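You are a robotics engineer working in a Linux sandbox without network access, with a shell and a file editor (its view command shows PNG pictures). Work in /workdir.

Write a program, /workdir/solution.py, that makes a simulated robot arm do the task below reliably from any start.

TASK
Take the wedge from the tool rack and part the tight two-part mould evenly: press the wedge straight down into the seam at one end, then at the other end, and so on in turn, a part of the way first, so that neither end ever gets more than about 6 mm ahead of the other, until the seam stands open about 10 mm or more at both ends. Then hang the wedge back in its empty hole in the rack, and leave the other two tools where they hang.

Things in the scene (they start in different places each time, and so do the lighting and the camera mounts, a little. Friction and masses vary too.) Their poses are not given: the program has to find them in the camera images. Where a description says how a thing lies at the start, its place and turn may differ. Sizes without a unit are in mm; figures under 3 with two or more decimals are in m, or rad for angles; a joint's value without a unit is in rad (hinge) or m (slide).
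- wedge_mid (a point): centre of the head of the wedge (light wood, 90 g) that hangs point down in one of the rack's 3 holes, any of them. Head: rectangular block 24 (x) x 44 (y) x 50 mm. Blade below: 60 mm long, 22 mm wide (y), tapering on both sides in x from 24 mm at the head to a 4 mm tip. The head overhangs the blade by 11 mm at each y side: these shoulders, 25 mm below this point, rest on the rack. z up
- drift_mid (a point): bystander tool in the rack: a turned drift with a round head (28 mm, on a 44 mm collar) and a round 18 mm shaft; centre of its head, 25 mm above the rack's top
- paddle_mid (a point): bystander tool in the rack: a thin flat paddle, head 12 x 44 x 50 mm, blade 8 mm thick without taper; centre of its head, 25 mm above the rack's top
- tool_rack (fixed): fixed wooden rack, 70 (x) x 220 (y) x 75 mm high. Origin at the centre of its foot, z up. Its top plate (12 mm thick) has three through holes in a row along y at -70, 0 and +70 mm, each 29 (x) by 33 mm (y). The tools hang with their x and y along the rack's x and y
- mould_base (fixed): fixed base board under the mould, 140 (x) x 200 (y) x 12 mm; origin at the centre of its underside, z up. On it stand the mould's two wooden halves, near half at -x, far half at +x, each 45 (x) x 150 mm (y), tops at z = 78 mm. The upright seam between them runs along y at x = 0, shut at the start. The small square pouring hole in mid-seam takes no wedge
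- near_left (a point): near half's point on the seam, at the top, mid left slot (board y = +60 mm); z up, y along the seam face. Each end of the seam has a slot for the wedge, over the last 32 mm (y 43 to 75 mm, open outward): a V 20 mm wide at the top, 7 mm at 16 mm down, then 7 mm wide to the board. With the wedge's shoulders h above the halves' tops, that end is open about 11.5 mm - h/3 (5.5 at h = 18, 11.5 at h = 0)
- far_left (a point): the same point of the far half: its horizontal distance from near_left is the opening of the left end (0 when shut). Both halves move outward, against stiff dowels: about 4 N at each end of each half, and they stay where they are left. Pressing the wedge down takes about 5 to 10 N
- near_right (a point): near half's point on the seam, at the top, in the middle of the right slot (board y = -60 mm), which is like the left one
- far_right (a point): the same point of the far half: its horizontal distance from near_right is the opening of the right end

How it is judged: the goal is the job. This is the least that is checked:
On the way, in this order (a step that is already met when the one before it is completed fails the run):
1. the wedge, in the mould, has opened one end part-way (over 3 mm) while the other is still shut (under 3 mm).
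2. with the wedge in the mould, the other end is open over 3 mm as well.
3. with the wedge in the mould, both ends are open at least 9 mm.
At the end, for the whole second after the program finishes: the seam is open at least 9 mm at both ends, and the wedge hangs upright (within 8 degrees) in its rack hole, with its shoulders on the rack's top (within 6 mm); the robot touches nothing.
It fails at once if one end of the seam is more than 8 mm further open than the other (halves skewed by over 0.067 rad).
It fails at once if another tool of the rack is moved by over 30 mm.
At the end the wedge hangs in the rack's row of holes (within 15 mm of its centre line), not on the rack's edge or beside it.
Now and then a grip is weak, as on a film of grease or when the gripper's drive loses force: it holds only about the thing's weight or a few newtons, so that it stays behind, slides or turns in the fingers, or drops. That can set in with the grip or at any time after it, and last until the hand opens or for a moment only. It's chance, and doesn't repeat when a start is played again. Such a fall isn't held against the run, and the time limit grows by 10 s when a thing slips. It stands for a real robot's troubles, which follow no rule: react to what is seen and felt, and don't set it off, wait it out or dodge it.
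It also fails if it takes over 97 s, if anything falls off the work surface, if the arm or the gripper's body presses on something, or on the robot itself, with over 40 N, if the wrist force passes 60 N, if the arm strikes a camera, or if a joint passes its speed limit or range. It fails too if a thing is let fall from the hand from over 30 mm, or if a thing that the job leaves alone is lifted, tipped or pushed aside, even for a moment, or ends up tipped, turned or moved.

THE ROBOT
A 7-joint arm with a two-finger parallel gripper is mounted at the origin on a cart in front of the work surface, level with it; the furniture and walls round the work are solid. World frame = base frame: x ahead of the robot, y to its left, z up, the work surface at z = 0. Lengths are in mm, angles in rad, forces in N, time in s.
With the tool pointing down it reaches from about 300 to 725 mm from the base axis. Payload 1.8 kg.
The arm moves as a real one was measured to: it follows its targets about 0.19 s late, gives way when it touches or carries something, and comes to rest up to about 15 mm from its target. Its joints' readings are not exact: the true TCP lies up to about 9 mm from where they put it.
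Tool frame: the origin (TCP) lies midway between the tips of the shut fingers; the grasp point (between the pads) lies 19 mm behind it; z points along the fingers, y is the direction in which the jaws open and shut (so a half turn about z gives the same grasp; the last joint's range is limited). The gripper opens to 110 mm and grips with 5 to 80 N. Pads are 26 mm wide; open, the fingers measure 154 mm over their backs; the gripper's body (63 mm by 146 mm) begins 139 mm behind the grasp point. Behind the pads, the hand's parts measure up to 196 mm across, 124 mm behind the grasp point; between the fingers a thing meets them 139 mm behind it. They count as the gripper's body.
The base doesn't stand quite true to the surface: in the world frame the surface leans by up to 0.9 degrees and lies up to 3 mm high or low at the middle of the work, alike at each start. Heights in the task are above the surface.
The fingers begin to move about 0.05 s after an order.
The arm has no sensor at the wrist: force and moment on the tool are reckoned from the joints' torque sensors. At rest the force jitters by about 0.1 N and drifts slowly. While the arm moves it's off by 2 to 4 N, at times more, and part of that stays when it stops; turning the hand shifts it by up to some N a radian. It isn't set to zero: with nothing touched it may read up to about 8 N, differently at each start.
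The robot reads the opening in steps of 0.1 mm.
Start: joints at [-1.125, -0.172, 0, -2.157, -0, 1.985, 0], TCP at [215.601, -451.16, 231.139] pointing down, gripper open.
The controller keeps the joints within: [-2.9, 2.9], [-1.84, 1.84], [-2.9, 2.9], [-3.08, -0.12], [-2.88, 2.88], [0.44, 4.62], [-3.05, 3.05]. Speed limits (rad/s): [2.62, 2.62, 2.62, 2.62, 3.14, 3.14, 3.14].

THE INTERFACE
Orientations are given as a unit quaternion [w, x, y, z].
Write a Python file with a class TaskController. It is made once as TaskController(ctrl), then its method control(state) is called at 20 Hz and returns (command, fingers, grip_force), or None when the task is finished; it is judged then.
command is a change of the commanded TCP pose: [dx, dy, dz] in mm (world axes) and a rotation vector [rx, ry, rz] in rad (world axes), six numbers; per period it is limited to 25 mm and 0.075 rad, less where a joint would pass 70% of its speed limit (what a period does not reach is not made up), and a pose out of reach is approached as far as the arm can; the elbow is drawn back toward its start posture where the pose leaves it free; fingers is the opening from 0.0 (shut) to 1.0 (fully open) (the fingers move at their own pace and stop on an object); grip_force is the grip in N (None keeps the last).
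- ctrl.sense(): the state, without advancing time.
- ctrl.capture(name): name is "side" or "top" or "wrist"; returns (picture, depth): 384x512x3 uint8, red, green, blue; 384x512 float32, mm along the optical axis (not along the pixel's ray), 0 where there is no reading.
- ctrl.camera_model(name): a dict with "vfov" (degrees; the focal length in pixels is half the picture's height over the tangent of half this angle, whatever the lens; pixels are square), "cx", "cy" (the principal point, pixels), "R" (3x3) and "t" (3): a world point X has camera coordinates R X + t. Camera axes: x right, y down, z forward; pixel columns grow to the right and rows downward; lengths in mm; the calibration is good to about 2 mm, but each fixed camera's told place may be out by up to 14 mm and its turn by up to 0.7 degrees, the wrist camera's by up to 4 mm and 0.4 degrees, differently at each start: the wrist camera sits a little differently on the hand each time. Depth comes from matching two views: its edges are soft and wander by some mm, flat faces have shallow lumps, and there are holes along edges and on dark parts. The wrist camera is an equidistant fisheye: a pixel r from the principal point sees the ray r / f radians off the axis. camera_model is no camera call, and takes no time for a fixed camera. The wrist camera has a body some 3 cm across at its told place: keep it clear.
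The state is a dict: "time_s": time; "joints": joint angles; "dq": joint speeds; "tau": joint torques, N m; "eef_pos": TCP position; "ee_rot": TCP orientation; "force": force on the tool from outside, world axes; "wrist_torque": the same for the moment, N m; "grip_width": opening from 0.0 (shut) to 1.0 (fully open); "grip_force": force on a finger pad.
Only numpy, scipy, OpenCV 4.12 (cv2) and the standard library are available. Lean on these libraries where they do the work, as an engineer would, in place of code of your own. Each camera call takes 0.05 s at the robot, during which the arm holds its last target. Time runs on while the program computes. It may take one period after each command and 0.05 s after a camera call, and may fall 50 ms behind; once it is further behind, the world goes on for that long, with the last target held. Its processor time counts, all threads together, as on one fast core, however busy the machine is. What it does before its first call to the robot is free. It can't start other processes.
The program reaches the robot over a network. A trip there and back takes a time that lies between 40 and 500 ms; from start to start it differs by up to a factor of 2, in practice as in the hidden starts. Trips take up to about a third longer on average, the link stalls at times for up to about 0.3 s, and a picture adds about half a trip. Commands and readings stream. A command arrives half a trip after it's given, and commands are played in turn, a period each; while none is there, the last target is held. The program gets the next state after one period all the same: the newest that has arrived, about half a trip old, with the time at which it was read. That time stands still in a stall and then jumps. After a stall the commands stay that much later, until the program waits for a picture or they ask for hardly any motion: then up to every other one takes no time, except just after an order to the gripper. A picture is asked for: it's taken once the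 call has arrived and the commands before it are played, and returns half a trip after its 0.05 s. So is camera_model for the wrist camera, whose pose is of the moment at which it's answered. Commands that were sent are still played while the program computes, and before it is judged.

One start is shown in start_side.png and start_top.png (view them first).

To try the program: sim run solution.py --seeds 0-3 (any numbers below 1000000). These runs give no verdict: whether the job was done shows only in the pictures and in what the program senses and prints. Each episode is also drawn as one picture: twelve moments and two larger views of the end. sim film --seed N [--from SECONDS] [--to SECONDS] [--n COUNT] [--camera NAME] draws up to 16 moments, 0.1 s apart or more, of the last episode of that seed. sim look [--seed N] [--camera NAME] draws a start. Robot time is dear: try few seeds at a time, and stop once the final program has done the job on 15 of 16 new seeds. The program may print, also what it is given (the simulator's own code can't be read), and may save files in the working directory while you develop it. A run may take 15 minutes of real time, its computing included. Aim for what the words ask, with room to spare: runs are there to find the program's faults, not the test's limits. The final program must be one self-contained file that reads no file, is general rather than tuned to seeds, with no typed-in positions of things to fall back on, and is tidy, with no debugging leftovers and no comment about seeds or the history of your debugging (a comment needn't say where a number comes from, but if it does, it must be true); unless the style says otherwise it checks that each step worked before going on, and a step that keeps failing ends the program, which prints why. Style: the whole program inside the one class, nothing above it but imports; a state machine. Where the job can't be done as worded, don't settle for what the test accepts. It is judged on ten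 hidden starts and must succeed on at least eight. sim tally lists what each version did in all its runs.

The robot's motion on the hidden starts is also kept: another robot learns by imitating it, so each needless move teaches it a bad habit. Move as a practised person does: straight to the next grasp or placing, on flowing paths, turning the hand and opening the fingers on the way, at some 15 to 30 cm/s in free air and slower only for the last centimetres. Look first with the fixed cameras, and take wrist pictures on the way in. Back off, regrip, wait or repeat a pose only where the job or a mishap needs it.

View /workdir/start_side.png

View /workdir/start_top.png

```bash
cd /workdir; ls -la; sim --help; sim run --help; sim film --help; sim look --help; python -V; nproc
```

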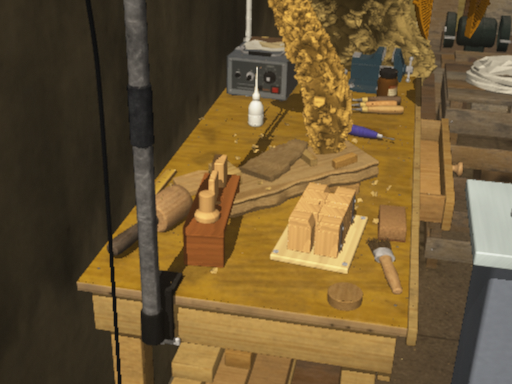

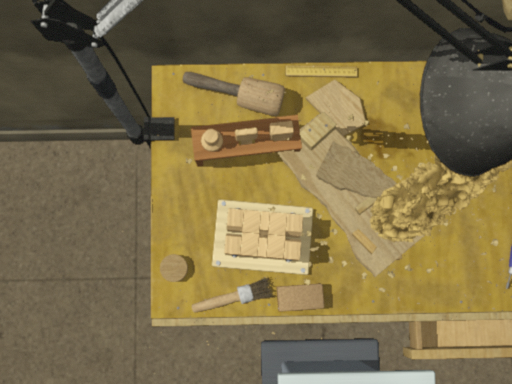

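```text
total 544
drwxr-xr-x  3 agent agent   4096 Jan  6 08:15 .
drwxr-xr-x 23 root  root    4096 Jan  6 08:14 ..
drwxr-xr-x  2 agent agent   4096 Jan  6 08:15 pics
-rw-r--r--  1 agent agent 259344 Jan  1  1970 start_side.png
-rw-r--r--  1 agent agent 280110 Jan  1  1970 start_top.png
usage: sim [-h] {run,look,film,tally} ...

positional arguments:
  {run,look,film,tally}

options:
  -h, --help            show this help message and exit
usage: sim run [-h] [--seeds SEEDS] [--film] program

positional arguments:
  program

options:
  -h, --help     show this help message and exit
  --seeds SEEDS
  --film
usage: sim film [-h] [--seed SEED] [--from START] [--to STOP] [--n N]
                [--camera CAMERA]

options:
  -h, --help       show this help message and exit
  --seed SEED
  --from START
  --to STOP
  --n N
  --camera CAMERA
usage: sim look [-h] [--seed SEED] [--camera CAMERA]

options:
  -h, --help       show this help message and exit
  --seed SEED
  --camera CAMERA
Python 3.13.15
4
```

```bash
cd /workdir; for s in 0 1 2 3 4 5; do sim look --seed $s; done; sim look --seed 0 --camera wrist; ls pics; sim tally
```

```text
picture: /workdir/pics/look_1.png
picture: /workdir/pics/look_2.png
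picture: /workdir/pics/look_3.png
picture: /workdir/pics/look_4.png
picture: /workdir/pics/look_5.png
picture: /workdir/pics/look_6.png
picture: /workdir/pics/look_7.png
look_1.png
look_2.png
look_3.png
look_4.png
look_5.png
look_6.png
look_7.png
no runs yet
```

```bash
cd /workdir; python -c "
import cv2,numpy as np
ims=[cv2.imread(f'pics/look_{i}.png') for i in range(1,8)]
print([i.shape for i in ims])
"
```

View /workdir/pics/look_1.png

View /workdir/pics/look_7.png

```text
[(384, 512, 3), (384, 512, 3), (384, 512, 3), (384, 512, 3), (384, 512, 3), (384, 512, 3), (384, 512, 3)]
```

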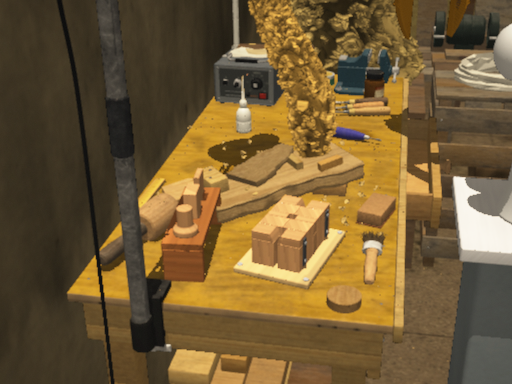

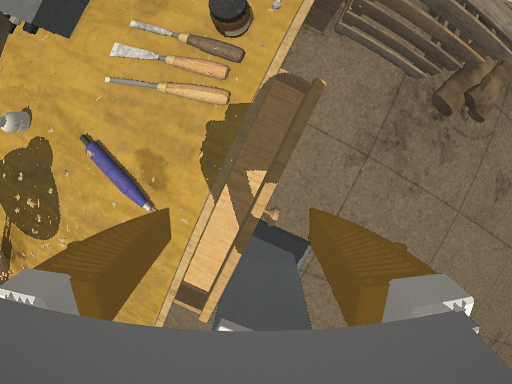

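```bash
cd /workdir; mkdir -p data; cat > probe.py <<'E'
import numpy as np, pickle, time, os
class TaskController:
    def __init__(s, ctrl): s.c=ctrl
    def control(s, st):
        d={'st':st}
        for n in ('top','side','wrist'):
            d[n]=s.c.capture(n); d[n+'_m']=s.c.camera_model(n)
            print(n, s.c.sense()['time_s'])
        k=len([f for f in os.listdir('/workdir/data') if f.startswith('p')])
        pickle.dump(d,open(f'/workdir/data/p{k}_{int(time.time()*1000)%100000}.pkl','wb'))
        print(st); print(d['top_m'],d['side_m'],d['wrist_m'])
        return None
E
sim run probe.py --seeds 0-7 | head -120; ls data
```

```text
seed 0: ran (4.34 s)
  peaks (forces smoothed over 0.04 s; joint_speed as a share of its limit): {'wrist_N': 0.07, 'joint_speed': 0.0}
  printed:
    top 0.5417
    side 1.3417
    wrist 2.7417
    {'time_s': 0.0, 'joints': array([-1.12500347e+00, -1.72428232e-01,  1.76275223e-04, -2.15574435e+00,
           -7.14340447e-08,  1.98526278e+00,  1.93144535e-05]), 'dq': array([-0.00254575, -0.00123234, -0.00178164, -0.00065413,  0.0010914 ,
            0.00329327,  0.00104725]), 'tau': array([ -1.73584743, -28.64272284,  -1.89744563,  27.32361435,
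             0.33528917,   3.34339999,   0.10210521]), 'eef_pos': array([ 215.92112   , -451.63987059,  231.96742022]), 'ee_rot': array([ 5.31820542e-04,  8.45964344e-01, -5.33238578e-01,  8.15329375e-04]), 'force': array([ 2.10255577,  2.43826406, -3.98184525]), 'wrist_torque': array([ 0.36701251, -0.15870521,  0.09537779]), 'grip_force': 0.0, 'grip_width': 0.9995294117647058}
    {'vfov': 32.02321175845709, 'cx': 251.48509479856466, 'cy': 185.4375862342159, 'R': array([[-0.00308325, -0.99996858, -0.00730276],
           [-0.98510699,  0.00429273, -0.17188891],
           [ 0.17191486,  0.00666402, -0.98508927]]), 't': array([ 227.96049127,  555.63257801, 1305.08609055])} {'vfov': 29.552457674974214, 'cx': 254.04444257719348, 'cy': 195.99122779908024, 'R': array([[-0.98115691, -0.19292126, -0.01060675],
           [-0.07973446,  0.4542948 , -0.88727597],
           [ 0.17599299, -0.86971123, -0.46111696]]), 't': array([ 556.21754659,   18.03262423, 1447.40219165])} {'vfov': 65.70646984690485, 'cx': 257.4115239875939, 'cy': 192.32889878378182, 'R': array([[-9.02346650e-01, -4.31010350e-01,  7.75585396e-04],
           [-4.21300080e-01,  8.82394574e-01,  2.09489996e-01],
           [-9.09767289e-02,  1.88705842e-01, -9.77810483e-01]]), 't': array([-15.825722  , 463.84382256, 562.27521903])}
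seed 1: ran (4.29 s)
  peaks (forces smoothed over 0.04 s; joint_speed as a share of its limit): {'wrist_N': 0.07, 'joint_speed': 0.0}
  printed:
    top 0.525
    side 1.3917
    wrist 2.7333
    {'time_s': 0.0, 'joints': array([-1.12499106e+00, -1.72416866e-01,  1.58978088e-04, -2.15575670e+00,
            3.43227099e-06,  1.98529559e+00, -5.20105145e-06]), 'dq': array([-0.0021741 , -0.00028847,  0.00306727,  0.00154455,  0.00141043,
            0.00136411,  0.00177538]), 'tau': array([  0.67505464, -27.52442436,   0.53409819,  24.87160952,
             0.85495673,   2.35512775,  -0.04873216]), 'eef_pos': array([ 215.92235142, -451.64483157,  231.95879318]), 'ee_rot': array([ 5.31644035e-04,  8.45969264e-01, -5.33230765e-01,  8.20815613e-04]), 'force': array([-0.07972894, -3.46727708, -1.05760677]), 'wrist_torque': array([-0.00367568,  0.0090175 , -0.05062222]), 'grip_force': 0.0, 'grip_width': 0.9995294117647058}
    {'vfov': 32.02321175845709, 'cx': 251.48509479856466, 'cy': 185.4375862342159, 'R': array([[-0.01881678, -0.99976941, -0.01034689],
           [-0.98874974,  0.02014331, -0.14821674],
           [ 0.14839099,  0.00744152, -0.98890077]]), 't': array([ 229.34454596,  509.18347419, 1308.56414852])} {'vfov': 29.552457674974214, 'cx': 254.04444257719348, 'cy': 195.99122779908024, 'R': array([[-0.98481226, -0.17349062, -0.00676822],
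           [-0.07629758,  0.46745854, -0.8807163 ],
           [ 0.15595988, -0.86682381, -0.47359581]]), 't': array([ 546.61041327,   15.4746414 , 1470.05906944])} {'vfov': 65.70646984690485, 'cx': 257.4115239875939, 'cy': 192.32889878378182, 'R': array([[-9.02346759e-01, -4.31010121e-01,  7.75393152e-04],
           [-4.21299919e-01,  8.82394716e-01,  2.09489721e-01],
           [-9.09763930e-02,  1.88705698e-01, -9.77810542e-01]]), 't': array([-15.82227606, 463.8440283 , 562.27632694])}
seed 2: ran (3.87 s)
  peaks (forces smoothed over 0.04 s; joint_speed as a share of its limit): {'wrist_N': 0.07, 'joint_speed': 0.0}
  printed:
    top 0.475
    side 1.1667
    wrist 2.35
    {'time_s': 0.0, 'joints': array([-1.12497437e+00, -1.72416441e-01,  1.66955219e-04, -2.15574551e+00,
           -1.00619338e-05,  1.98530554e+00,  3.06482931e-06]), 'dq': array([ 1.58008511e-03,  7.25563179e-04,  1.84629504e-03, -2.50697779e-03,
            1.09668543e-03,  6.73032318e-05,  9.89754516e-04]), 'tau': array([-2.60796268e-02, -2.84499052e+01, -1.41474118e-01,  2.66295086e+01,
            5.12914440e-01,  2.87260716e+00,  1.92840227e-02]), 'eef_pos': array([ 215.93340062, -451.64863076,  231.96476177]), 'ee_rot': array([ 5.42959040e-04,  8.45975044e-01, -5.33221575e-01,  8.25927211e-04]), 'force': array([-0.1715327 , -0.38165638, -3.72124404]), 'wrist_torque': array([ 0.11533364, -0.27276379,  0.02085902]), 'grip_force': 0.0, 'grip_width': 0.9995294117647058}
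    {'vfov': 32.02321175845709, 'cx': 251.48509479856466, 'cy': 185.4375862342159, 'R': array([[-0.03029413, -0.99936339, -0.01884336],
           [-0.98472637,  0.03307355, -0.17093893],
           [ 0.17145333,  0.01337711, -0.98510142]]), 't': array([ 233.34082306,  536.56218206, 1333.32737073])} {'vfov': 29.552457674974214, 'cx': 254.04444257719348, 'cy': 195.99122779908024, 'R': array([[-0.98084479, -0.19238794, -0.03050196],
           [-0.06479764,  0.46992573, -0.88032441],
           [ 0.18369746, -0.86148516, -0.47339049]]), 't': array([ 595.08277133,    5.71132987, 1450.96437064])} {'vfov': 65.70646984690485, 'cx': 257.4115239875939, 'cy': 192.32889878378182, 'R': array([[-9.02346764e-01, -4.31010112e-01,  7.75490840e-04],
           [-4.21299898e-01,  8.82394742e-01,  2.09489652e-01],
           [-9.09764476e-02,  1.88705595e-01, -9.77810556e-01]]), 't': array([-15.81213919, 463.84233306, 562.27408653])}
seed 3: ran (3.85 s)
  peaks (forces smoothed over 0.04 s; joint_speed as a share of its limit): {'wrist_N': 0.07, 'joint_speed': 0.0}
  printed:
    top 0.4833
    side 1.25
    wrist 2.3417
    {'time_s': 0.0, 'joints': array([-1.12498640e+00, -1.72418673e-01,  1.54567141e-04, -2.15574692e+00,
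            2.01254405e-05,  1.98528905e+00,  6.97585921e-06]), 'dq': array([ 0.00025344,  0.00122716, -0.00017835, -0.00191523, -0.00013463,
           -0.00211146,  0.00065832]), 'tau': array([ -1.06048196, -25.68637573,  -1.24654291,  24.10586099,
             0.59122753,   2.39148212,   0.0715464 ]), 'eef_pos': array([ 215.92772897, -451.64456462,  231.96374942]), 'ee_rot': array([ 5.26199974e-04,  8.45964312e-01, -5.33238616e-01,  8.27232992e-04]), 'force': array([1.49832145, 0.75231998, 1.62113933]), 'wrist_torque': array([-0.01673981, -0.11669238,  0.06184953]), 'grip_force': 0.0, 'grip_width': 0.9995294117647058}
    {'vfov': 32.02321175845709, 'cx': 251.48509479856466, 'cy': 185.4375862342159, 'R': array([[-0.01204688, -0.99988576, -0.00912885],
           [-0.98779552,  0.01331804, -0.15518582],
           [ 0.15528967,  0.00714793, -0.98784312]]), 't': array([ 214.39498097,  532.30525431, 1334.48564213])} {'vfov': 29.552457674974214, 'cx': 254.04444257719348, 'cy': 195.99122779908024, 'R': array([[-0.97474779, -0.22232491,  0.02093766],
           [-0.12251779,  0.45404797, -0.88251336],
           [ 0.186698  , -0.86279318, -0.46982101]]), 't': array([ 572.66979049,   41.85671451, 1454.12120173])} {'vfov': 65.70646984690485, 'cx': 257.4115239875939, 'cy': 192.32889878378182, 'R': array([[-9.02346736e-01, -4.31010169e-01,  7.75407130e-04],
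           [-4.21299951e-01,  8.82394668e-01,  2.09489859e-01],
           [-9.09764746e-02,  1.88705811e-01, -9.77810512e-01]]), 't': array([-15.82126048, 463.84379973, 562.27632522])}
seed 4: ran (4.33 s)
  peaks (forces smoothed over 0.04 s; joint_speed as a share of its limit): {'wrist_N': 0.07, 'joint_speed': 0.0}
  printed:
    top 0.6
    side 1.425
    wrist 2.7917
    {'time_s': 0.0, 'joints': array([-1.12498814e+00, -1.72416343e-01,  1.63452813e-04, -2.15573698e+00,
            6.01953868e-06,  1.98528821e+00, -1.99394287e-05]), 'dq': array([-7.39054991e-04, -1.30837800e-03, -8.43584337e-04, -5.47252106e-05,
            8.40119080e-04, -1.07416451e-03,  6.51730466e-04]), 'tau': array([  1.94972996, -27.03246657,   1.74038071,  25.69874996,
             1.73404716,   2.89963864,   0.18870665]), 'eef_pos': array([ 215.92875193, -451.6481899 ,  231.96721781]), 'ee_rot': array([ 5.34121563e-04,  8.45974866e-01, -5.33221866e-01,  8.26241115e-04]), 'force': array([-4.58900509, -1.07366876, -0.99157233]), 'wrist_torque': array([-0.18555857,  0.64507296,  0.20119757]), 'grip_force': 0.0, 'grip_width': 0.9995294117647058}
    {'vfov': 32.02321175845709, 'cx': 251.48509479856466, 'cy': 185.4375862342159, 'R': array([[-3.78016585e-02, -9.99263059e-01, -6.66135676e-03],
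           [-9.84056690e-01,  3.83840978e-02, -1.73663735e-01],
           [ 1.73791445e-01, -9.62450101e-06, -9.84782480e-01]]), 't': array([ 227.34394242,  541.49105586, 1289.02624293])} {'vfov': 29.552457674974214, 'cx': 254.04444257719348, 'cy': 195.99122779908024, 'R': array([[-0.97485342, -0.2215326 ,  0.02416838],
           [-0.12393605,  0.44883216, -0.88497997],
           [ 0.18520437, -0.86572109, -0.46500144]]), 't': array([ 575.45729828,   58.59582152, 1454.51749509])} {'vfov': 65.70646984690485, 'cx': 257.4115239875939, 'cy': 192.32889878378182, 'R': array([[-9.02346691e-01, -4.31010265e-01,  7.75440979e-04],
           [-4.21300035e-01,  8.82394620e-01,  2.09489894e-01],
           [-9.09765397e-02,  1.88705819e-01, -9.77810505e-01]]), 't': array([-15.82443517, 463.84430408, 562.27687335])}
seed 5: ran (3.62 s)
  peaks (forces smoothed over 0.04 s; joint_speed as a share of its limit): {'wrist_N': 0.07, 'joint_speed': 0.0}
  printed:
    top 0.5167
    side 1.1417
    wrist 2.1167
    {'time_s': 0.0, 'joints': array([-1.12498546e+00, -1.72429495e-01,  1.60227756e-04, -2.15576584e+00,
            8.37569262e-06,  1.98527262e+00, -2.36960314e-05]), 'dq': array([-0.00125081, -0.00243265,  0.00109606, -0.00069375,  0.00098564,
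           -0.00377051, -0.00082181]), 'tau': array([  0.71188163, -26.48491655,   0.47210394,  24.06084865,
             1.18860949,   1.61417837,  -0.24603569]), 'eef_pos': array([ 215.9221018 , -451.63318532,  231.95875321]), 'ee_rot': array([ 5.24634302e-04,  8.45975494e-01, -5.33220898e-01,  8.13725958e-04]), 'force': array([-0.10881475, -2.62528224, -0.75441404]), 'wrist_torque': array([-0.93191251,  0.11342946, -0.25085422]), 'grip_force': 0.0, 'grip_width': 0.9995294117647058}
    {'vfov': 32.02321175845709, 'cx': 251.48509479856466, 'cy': 185.4375862342159, 'R': array([[-0.02502458, -0.99965303, -0.00822183],
           [-0.98317588,  0.02609902, -0.18078722],
           [ 0.18093908,  0.00355938, -0.98348787]]), 't': array([ 223.63327138,  536.63725401, 1320.22531652])} {'vfov': 29.552457674974214, 'cx': 254.04444257719348, 'cy': 195.99122779908024, 'R': array([[-0.9844985 , -0.17368784, -0.02439748],
           [-0.06236561,  0.47667227, -0.87686605],
           [ 0.16393057, -0.86175175, -0.48011528]]), 't': array([ 563.69493524,   -7.10896223, 1450.17769089])} {'vfov': 65.70646984690485, 'cx': 257.4115239875939, 'cy': 192.32889878378182, 'R': array([[-9.02346721e-01, -4.31010202e-01,  7.75445154e-04],
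           [-4.21299975e-01,  8.82394657e-01,  2.09489859e-01],
           [-9.09765150e-02,  1.88705792e-01, -9.77810512e-01]]), 't': array([-15.81393931, 463.8422143 , 562.27361283])}
seed 6: ran (3.42 s)
  peaks (forces smoothed over 0.04 s; joint_speed as a share of its limit): {'wrist_N': 0.07, 'joint_speed': 0.0}
  printed:
    top 0.4083
    side 0.95
    wrist 1.9333
    {'time_s': 0.0, 'joints': array([-1.12500458e+00, -1.72431532e-01,  1.59779766e-04, -2.15575224e+00,
           -1.41838449e-05,  1.98530340e+00, -2.23621982e-06]), 'dq': array([ 0.00016332, -0.00150734, -0.00048783,  0.00013327,  0.00038265,
           -0.00122944,  0.00089242]), 'tau': array([ -0.06864459, -26.48305072,  -0.24833986,  26.05421961,
             0.32493672,   3.53425311,  -0.62081856]), 'eef_pos': array([ 215.91471887, -451.65524426,  231.96893952]), 'ee_rot': array([ 5.45711804e-04,  8.45966956e-01, -5.33234401e-01,  8.27867765e-04]), 'force': array([-0.6109484 ,  3.75342929,  0.28530935]), 'wrist_torque': array([ 0.57579659,  0.14157528, -0.61816248]), 'grip_force': 0.0, 'grip_width': 0.9995294117647058}
    {'vfov': 32.02321175845709, 'cx': 251.48509479856466, 'cy': 185.4375862342159, 'R': array([[ 0.02675982, -0.99962566, -0.00569693],
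           [-0.98556079, -0.02542928, -0.16740153],
           [ 0.167194  ,  0.01009431, -0.98587234]]), 't': array([ 188.00303555,  534.02227677, 1332.10999954])} {'vfov': 29.552457674974214, 'cx': 254.04444257719348, 'cy': 195.99122779908024, 'R': array([[-0.97962831, -0.20062061, -0.00892968],
           [-0.08932379,  0.47513012, -0.87537   ],
           [ 0.17986002, -0.8567396 , -0.48337111]]), 't': array([ 565.31767564,    9.9956623 , 1460.70713342])} {'vfov': 65.70646984690485, 'cx': 257.4115239875939, 'cy': 192.32889878378182, 'R': array([[-9.02346800e-01, -4.31010037e-01,  7.75534282e-04],
           [-4.21299800e-01,  8.82394747e-01,  2.09489828e-01],
           [-9.09765460e-02,  1.88705744e-01, -9.77810519e-01]]), 't': array([-15.82248531, 463.84413375, 562.27683817])}
seed 7: ran (3.05 s)
p0_99682.pkl
p1_99869.pkl
p2_99917.pkl
p3_191.pkl
p4_6033.pkl
p5_6685.pkl
p6_7010.pkl
p7_7375.pkl
```

```bash
cd /workdir; cat > u.py <<'E'
import numpy as np, cv2, pickle, glob
def cloud(depth,m,fish=False):
    h,w=depth.shape; f=h/2/np.tan(np.radians(m['vfov'])/2)
    u,v=np.meshgrid(np.arange(w)-m['cx'],np.arange(h)-m['cy'])
    x,y=u/f,v/f
    if fish:
        r=np.hypot(x,y)+1e-9; k=np.tan(np.minimum(r,1.5))/r; x,y=x*k,y*k
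    P=np.stack([x*depth,y*depth,depth],-1)
    W=(P-m['t'])@m['R']; W[depth<=0]=np.nan
    return W
def hmap(W,x0,x1,y0,y1,res):
    P=W.reshape(-1,3); P=P[np.isfinite(P[:,0])]
    i=((x1-P[:,0])/res).astype(int); j=((y1-P[:,1])/res).astype(int)
    H=np.full((int((x1-x0)/res),int((y1-y0)/res)),-50.)
    ok=(i>=0)&(i<H.shape[0])&(j>=0)&(j<H.shape[1])
    np.maximum.at(H,(i[ok],j[ok]),P[ok,2]); return H
def col(H,a,b): return cv2.applyColorMap(np.clip((np.nan_to_num(H,nan=a)-a)/(b-a)*255,0,255).astype(np.uint8),cv2.COLORMAP_TURBO)
E
python -c "
from u import *
fs=sorted(glob.glob('data/p*'))
rows=[]
for f in fs:
    d=pickle.load(open(f,'rb'))
    W=cloud(d['top'][1],d['top_m'])
    rows.append(np.vstack([d['top'][0][30:340,130:400,::-1],col(W[...,2],-10,140)[30:340,130:400]]))
    print(-d['top_m']['t']@d['top_m']['R'],-d['side_m']['t']@d['side_m']['R'])
cv2.imwrite('a.png',np.vstack([np.hstack(rows[:4]),np.hstack(rows[4:])]))
d=pickle.load(open(fs[0],'rb'))
W=np.vstack([cloud(d[n][1],d[n+'_m'],n=='wrist') for n in ('top','side','wrist')])
H=hmap(W,-100,900,-700,700,4)
cv2.imwrite('b.png',cv2.resize(col(H,-50,600),None,fx=3,fy=3,interpolation=0))
from scipy.spatial.transform import Rotation as Ro
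q=d['st']['ee_rot'];R=Ro.from_quat(q,scalar_first=True).as_matrix();m=d['wrist_m']
print(R, R.T@(-m['t']@m['R']-d['st']['eef_pos']), m['R']@R)
"
```

View /workdir/a.png

View /workdir/b.png

```text
[ 321.15970354  197.74241982 1402.82586265] [ 291.85528596 1362.91966239  708.1254329 ]
[ 323.69669726  216.8710299  1382.79812541] [ 292.44186876 1357.93599907  689.32127116]
[ 313.59142549  209.29730717 1371.88261779] [ 310.21908728 1361.88023221  713.5421691 ]
[ 306.83236914  197.61019674 1409.57897964] [ 317.51545002 1361.78712898  710.05174688]
[ 294.32478497  204.85078194 1397.28141293] [ 316.78500639 1350.98876525  703.77160245]
[ 317.43014076  206.40416392 1364.96223887] [ 298.86566287 1360.38932722  714.30099391]
[ 298.5596921   188.06572725 1403.7575919 ] [ 291.97123881 1360.11078055  719.86163785]
[ 312.90152816  214.0055343  1370.71625184] [ 292.28441259 1343.38480902  688.32970187]
[[ 4.31311787e-01 -9.02202549e-01  8.38438885e-04]
 [-9.02200808e-01 -4.31312602e-01 -1.77251795e-03]
 [ 1.96079947e-03  8.06764524e-06 -9.99998078e-01]] [  71.16282813   15.6740441  -220.53840949] [[-3.33540143e-04  9.99999649e-01 -7.67994969e-04]
 [-9.77398050e-01 -4.88360977e-04 -2.11406751e-01]
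 [-2.11407052e-01  6.80124147e-04  9.77397870e-01]]
```

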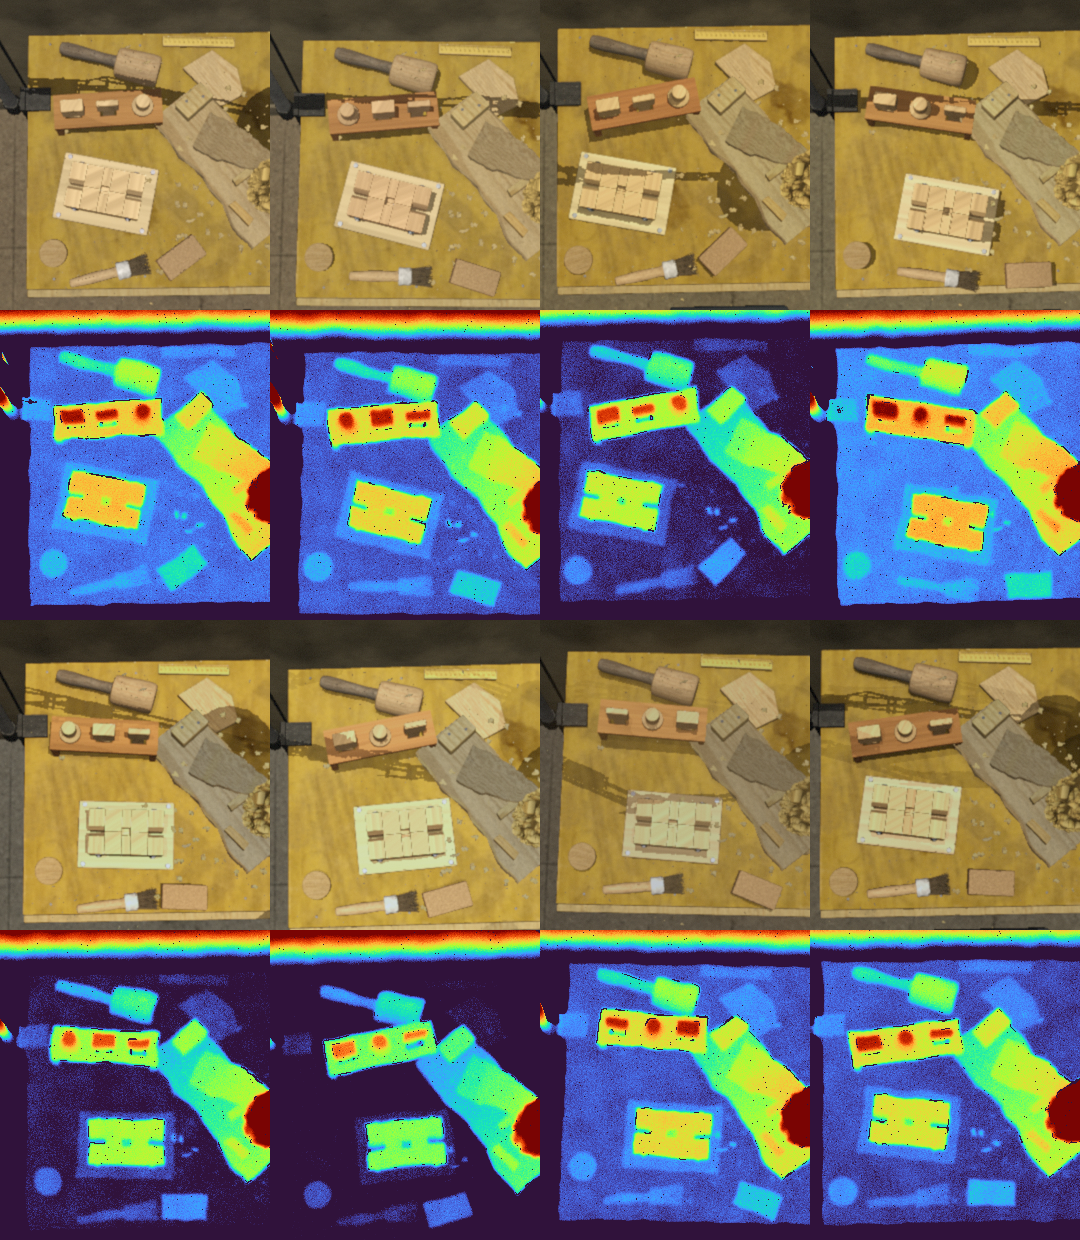

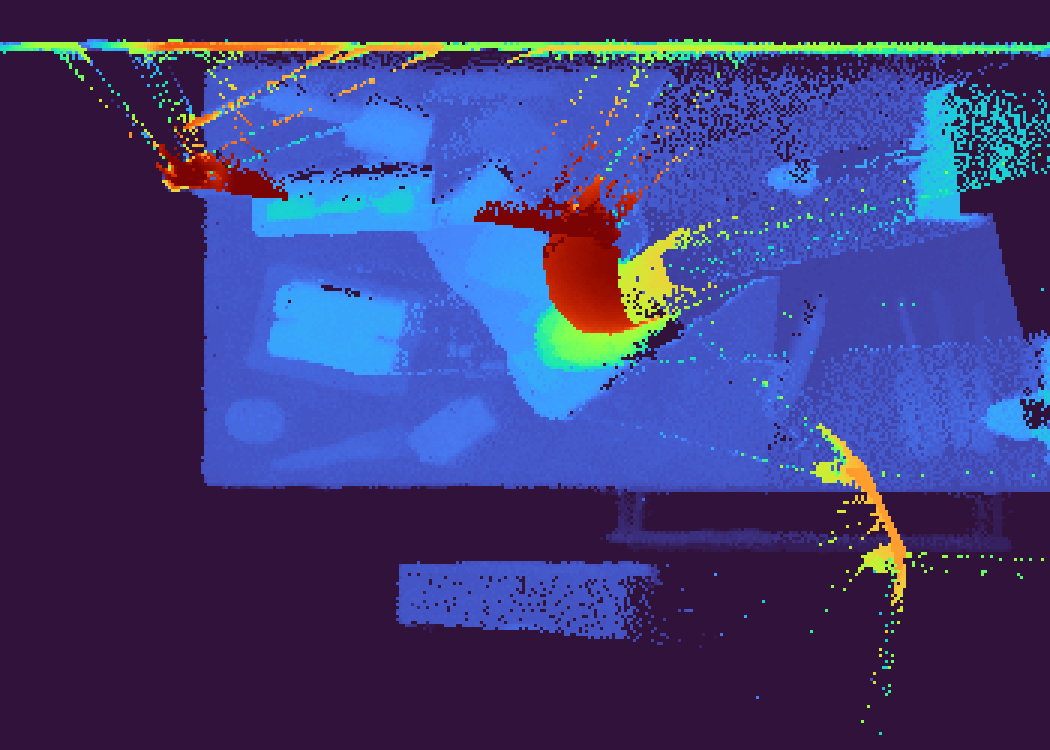

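```bash
cd /workdir; python -c "
from u import *
fs=sorted(glob.glob('data/p*'))
out=[]
for f in fs[:2]:
  d=pickle.load(open(f,'rb'))
  ims=[np.zeros((500,600,3),np.uint8) for _ in range(3)]
  for n in ('top','side','wrist'):
    W=cloud(d[n][1],d[n+'_m'],n=='wrist').reshape(-1,3);C=d[n][0].reshape(-1,3)[:,::-1]
    ok=np.isfinite(W[:,0])&(W[:,2]>-20)&(W[:,0]<780)&(abs(W[:,1])<600)&(W[:,0]>-100);W=W[ok];C=C[ok]
    for im,(a,b,m) in zip(ims,[((600-W[:,1])/2,(950-W[:,2])/2,W[:,0]>-1e3),((W[:,0]+200)/2,(950-W[:,2])/2,(W[:,1]>-330)&(W[:,1]<100)),((600-W[:,1])/2,(900-W[:,0])/2,W[:,2]>150)]):
      k=m&(a>=0)&(a<600)&(b>=0)&(b<500); im[b[k].astype(int),a[k].astype(int)]=np.clip(C[k].astype(int)+40,0,255)
  for im in ims:
    im[25::50]=60; im[:,::50]=60
  out.append(np.hstack(ims))
cv2.imwrite('a.png',np.vstack(out))
"; sim look --seed 0 --camera top;  sim look --seed 0 --camera x
```

View /workdir/a.png

```bash
cd /workdir; ls -t pics | head -20
```

```text
picture: /workdir/pics/look_8.png
refused: cameras: side, top, wrist
```

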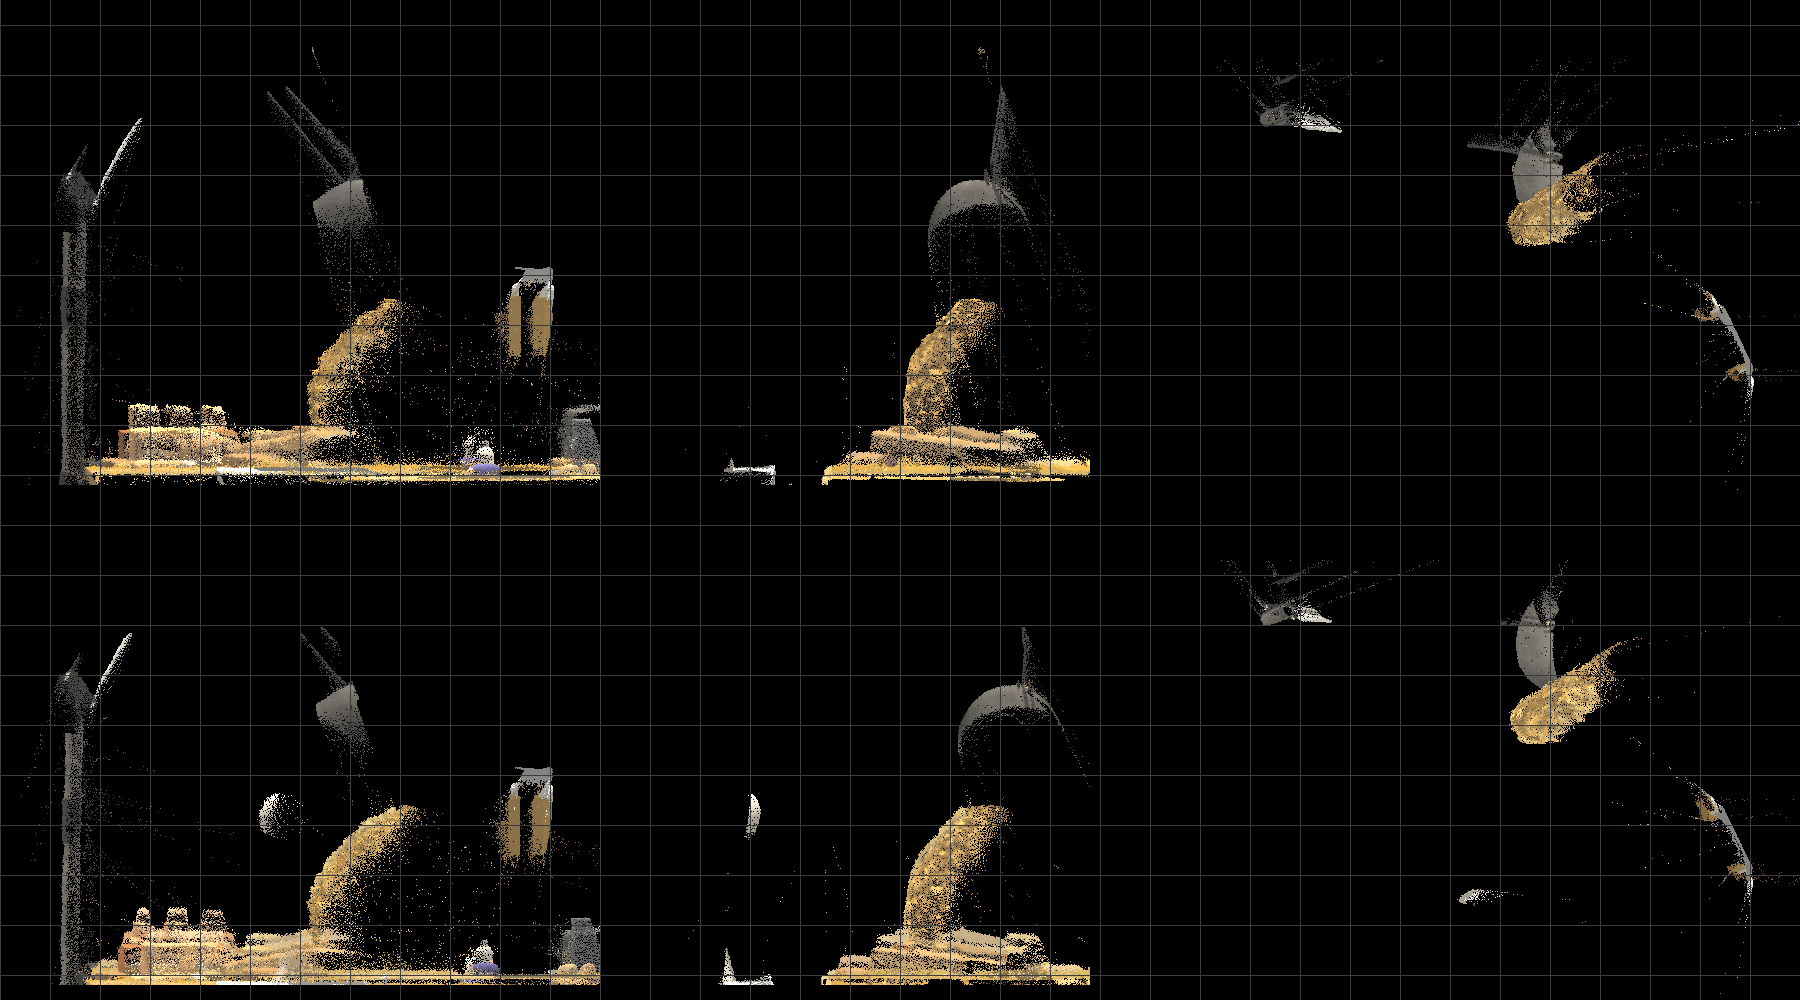

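```text
look_8.png
look_7.png
look_6.png
look_5.png
look_4.png
look_3.png
look_2.png
look_1.png
```

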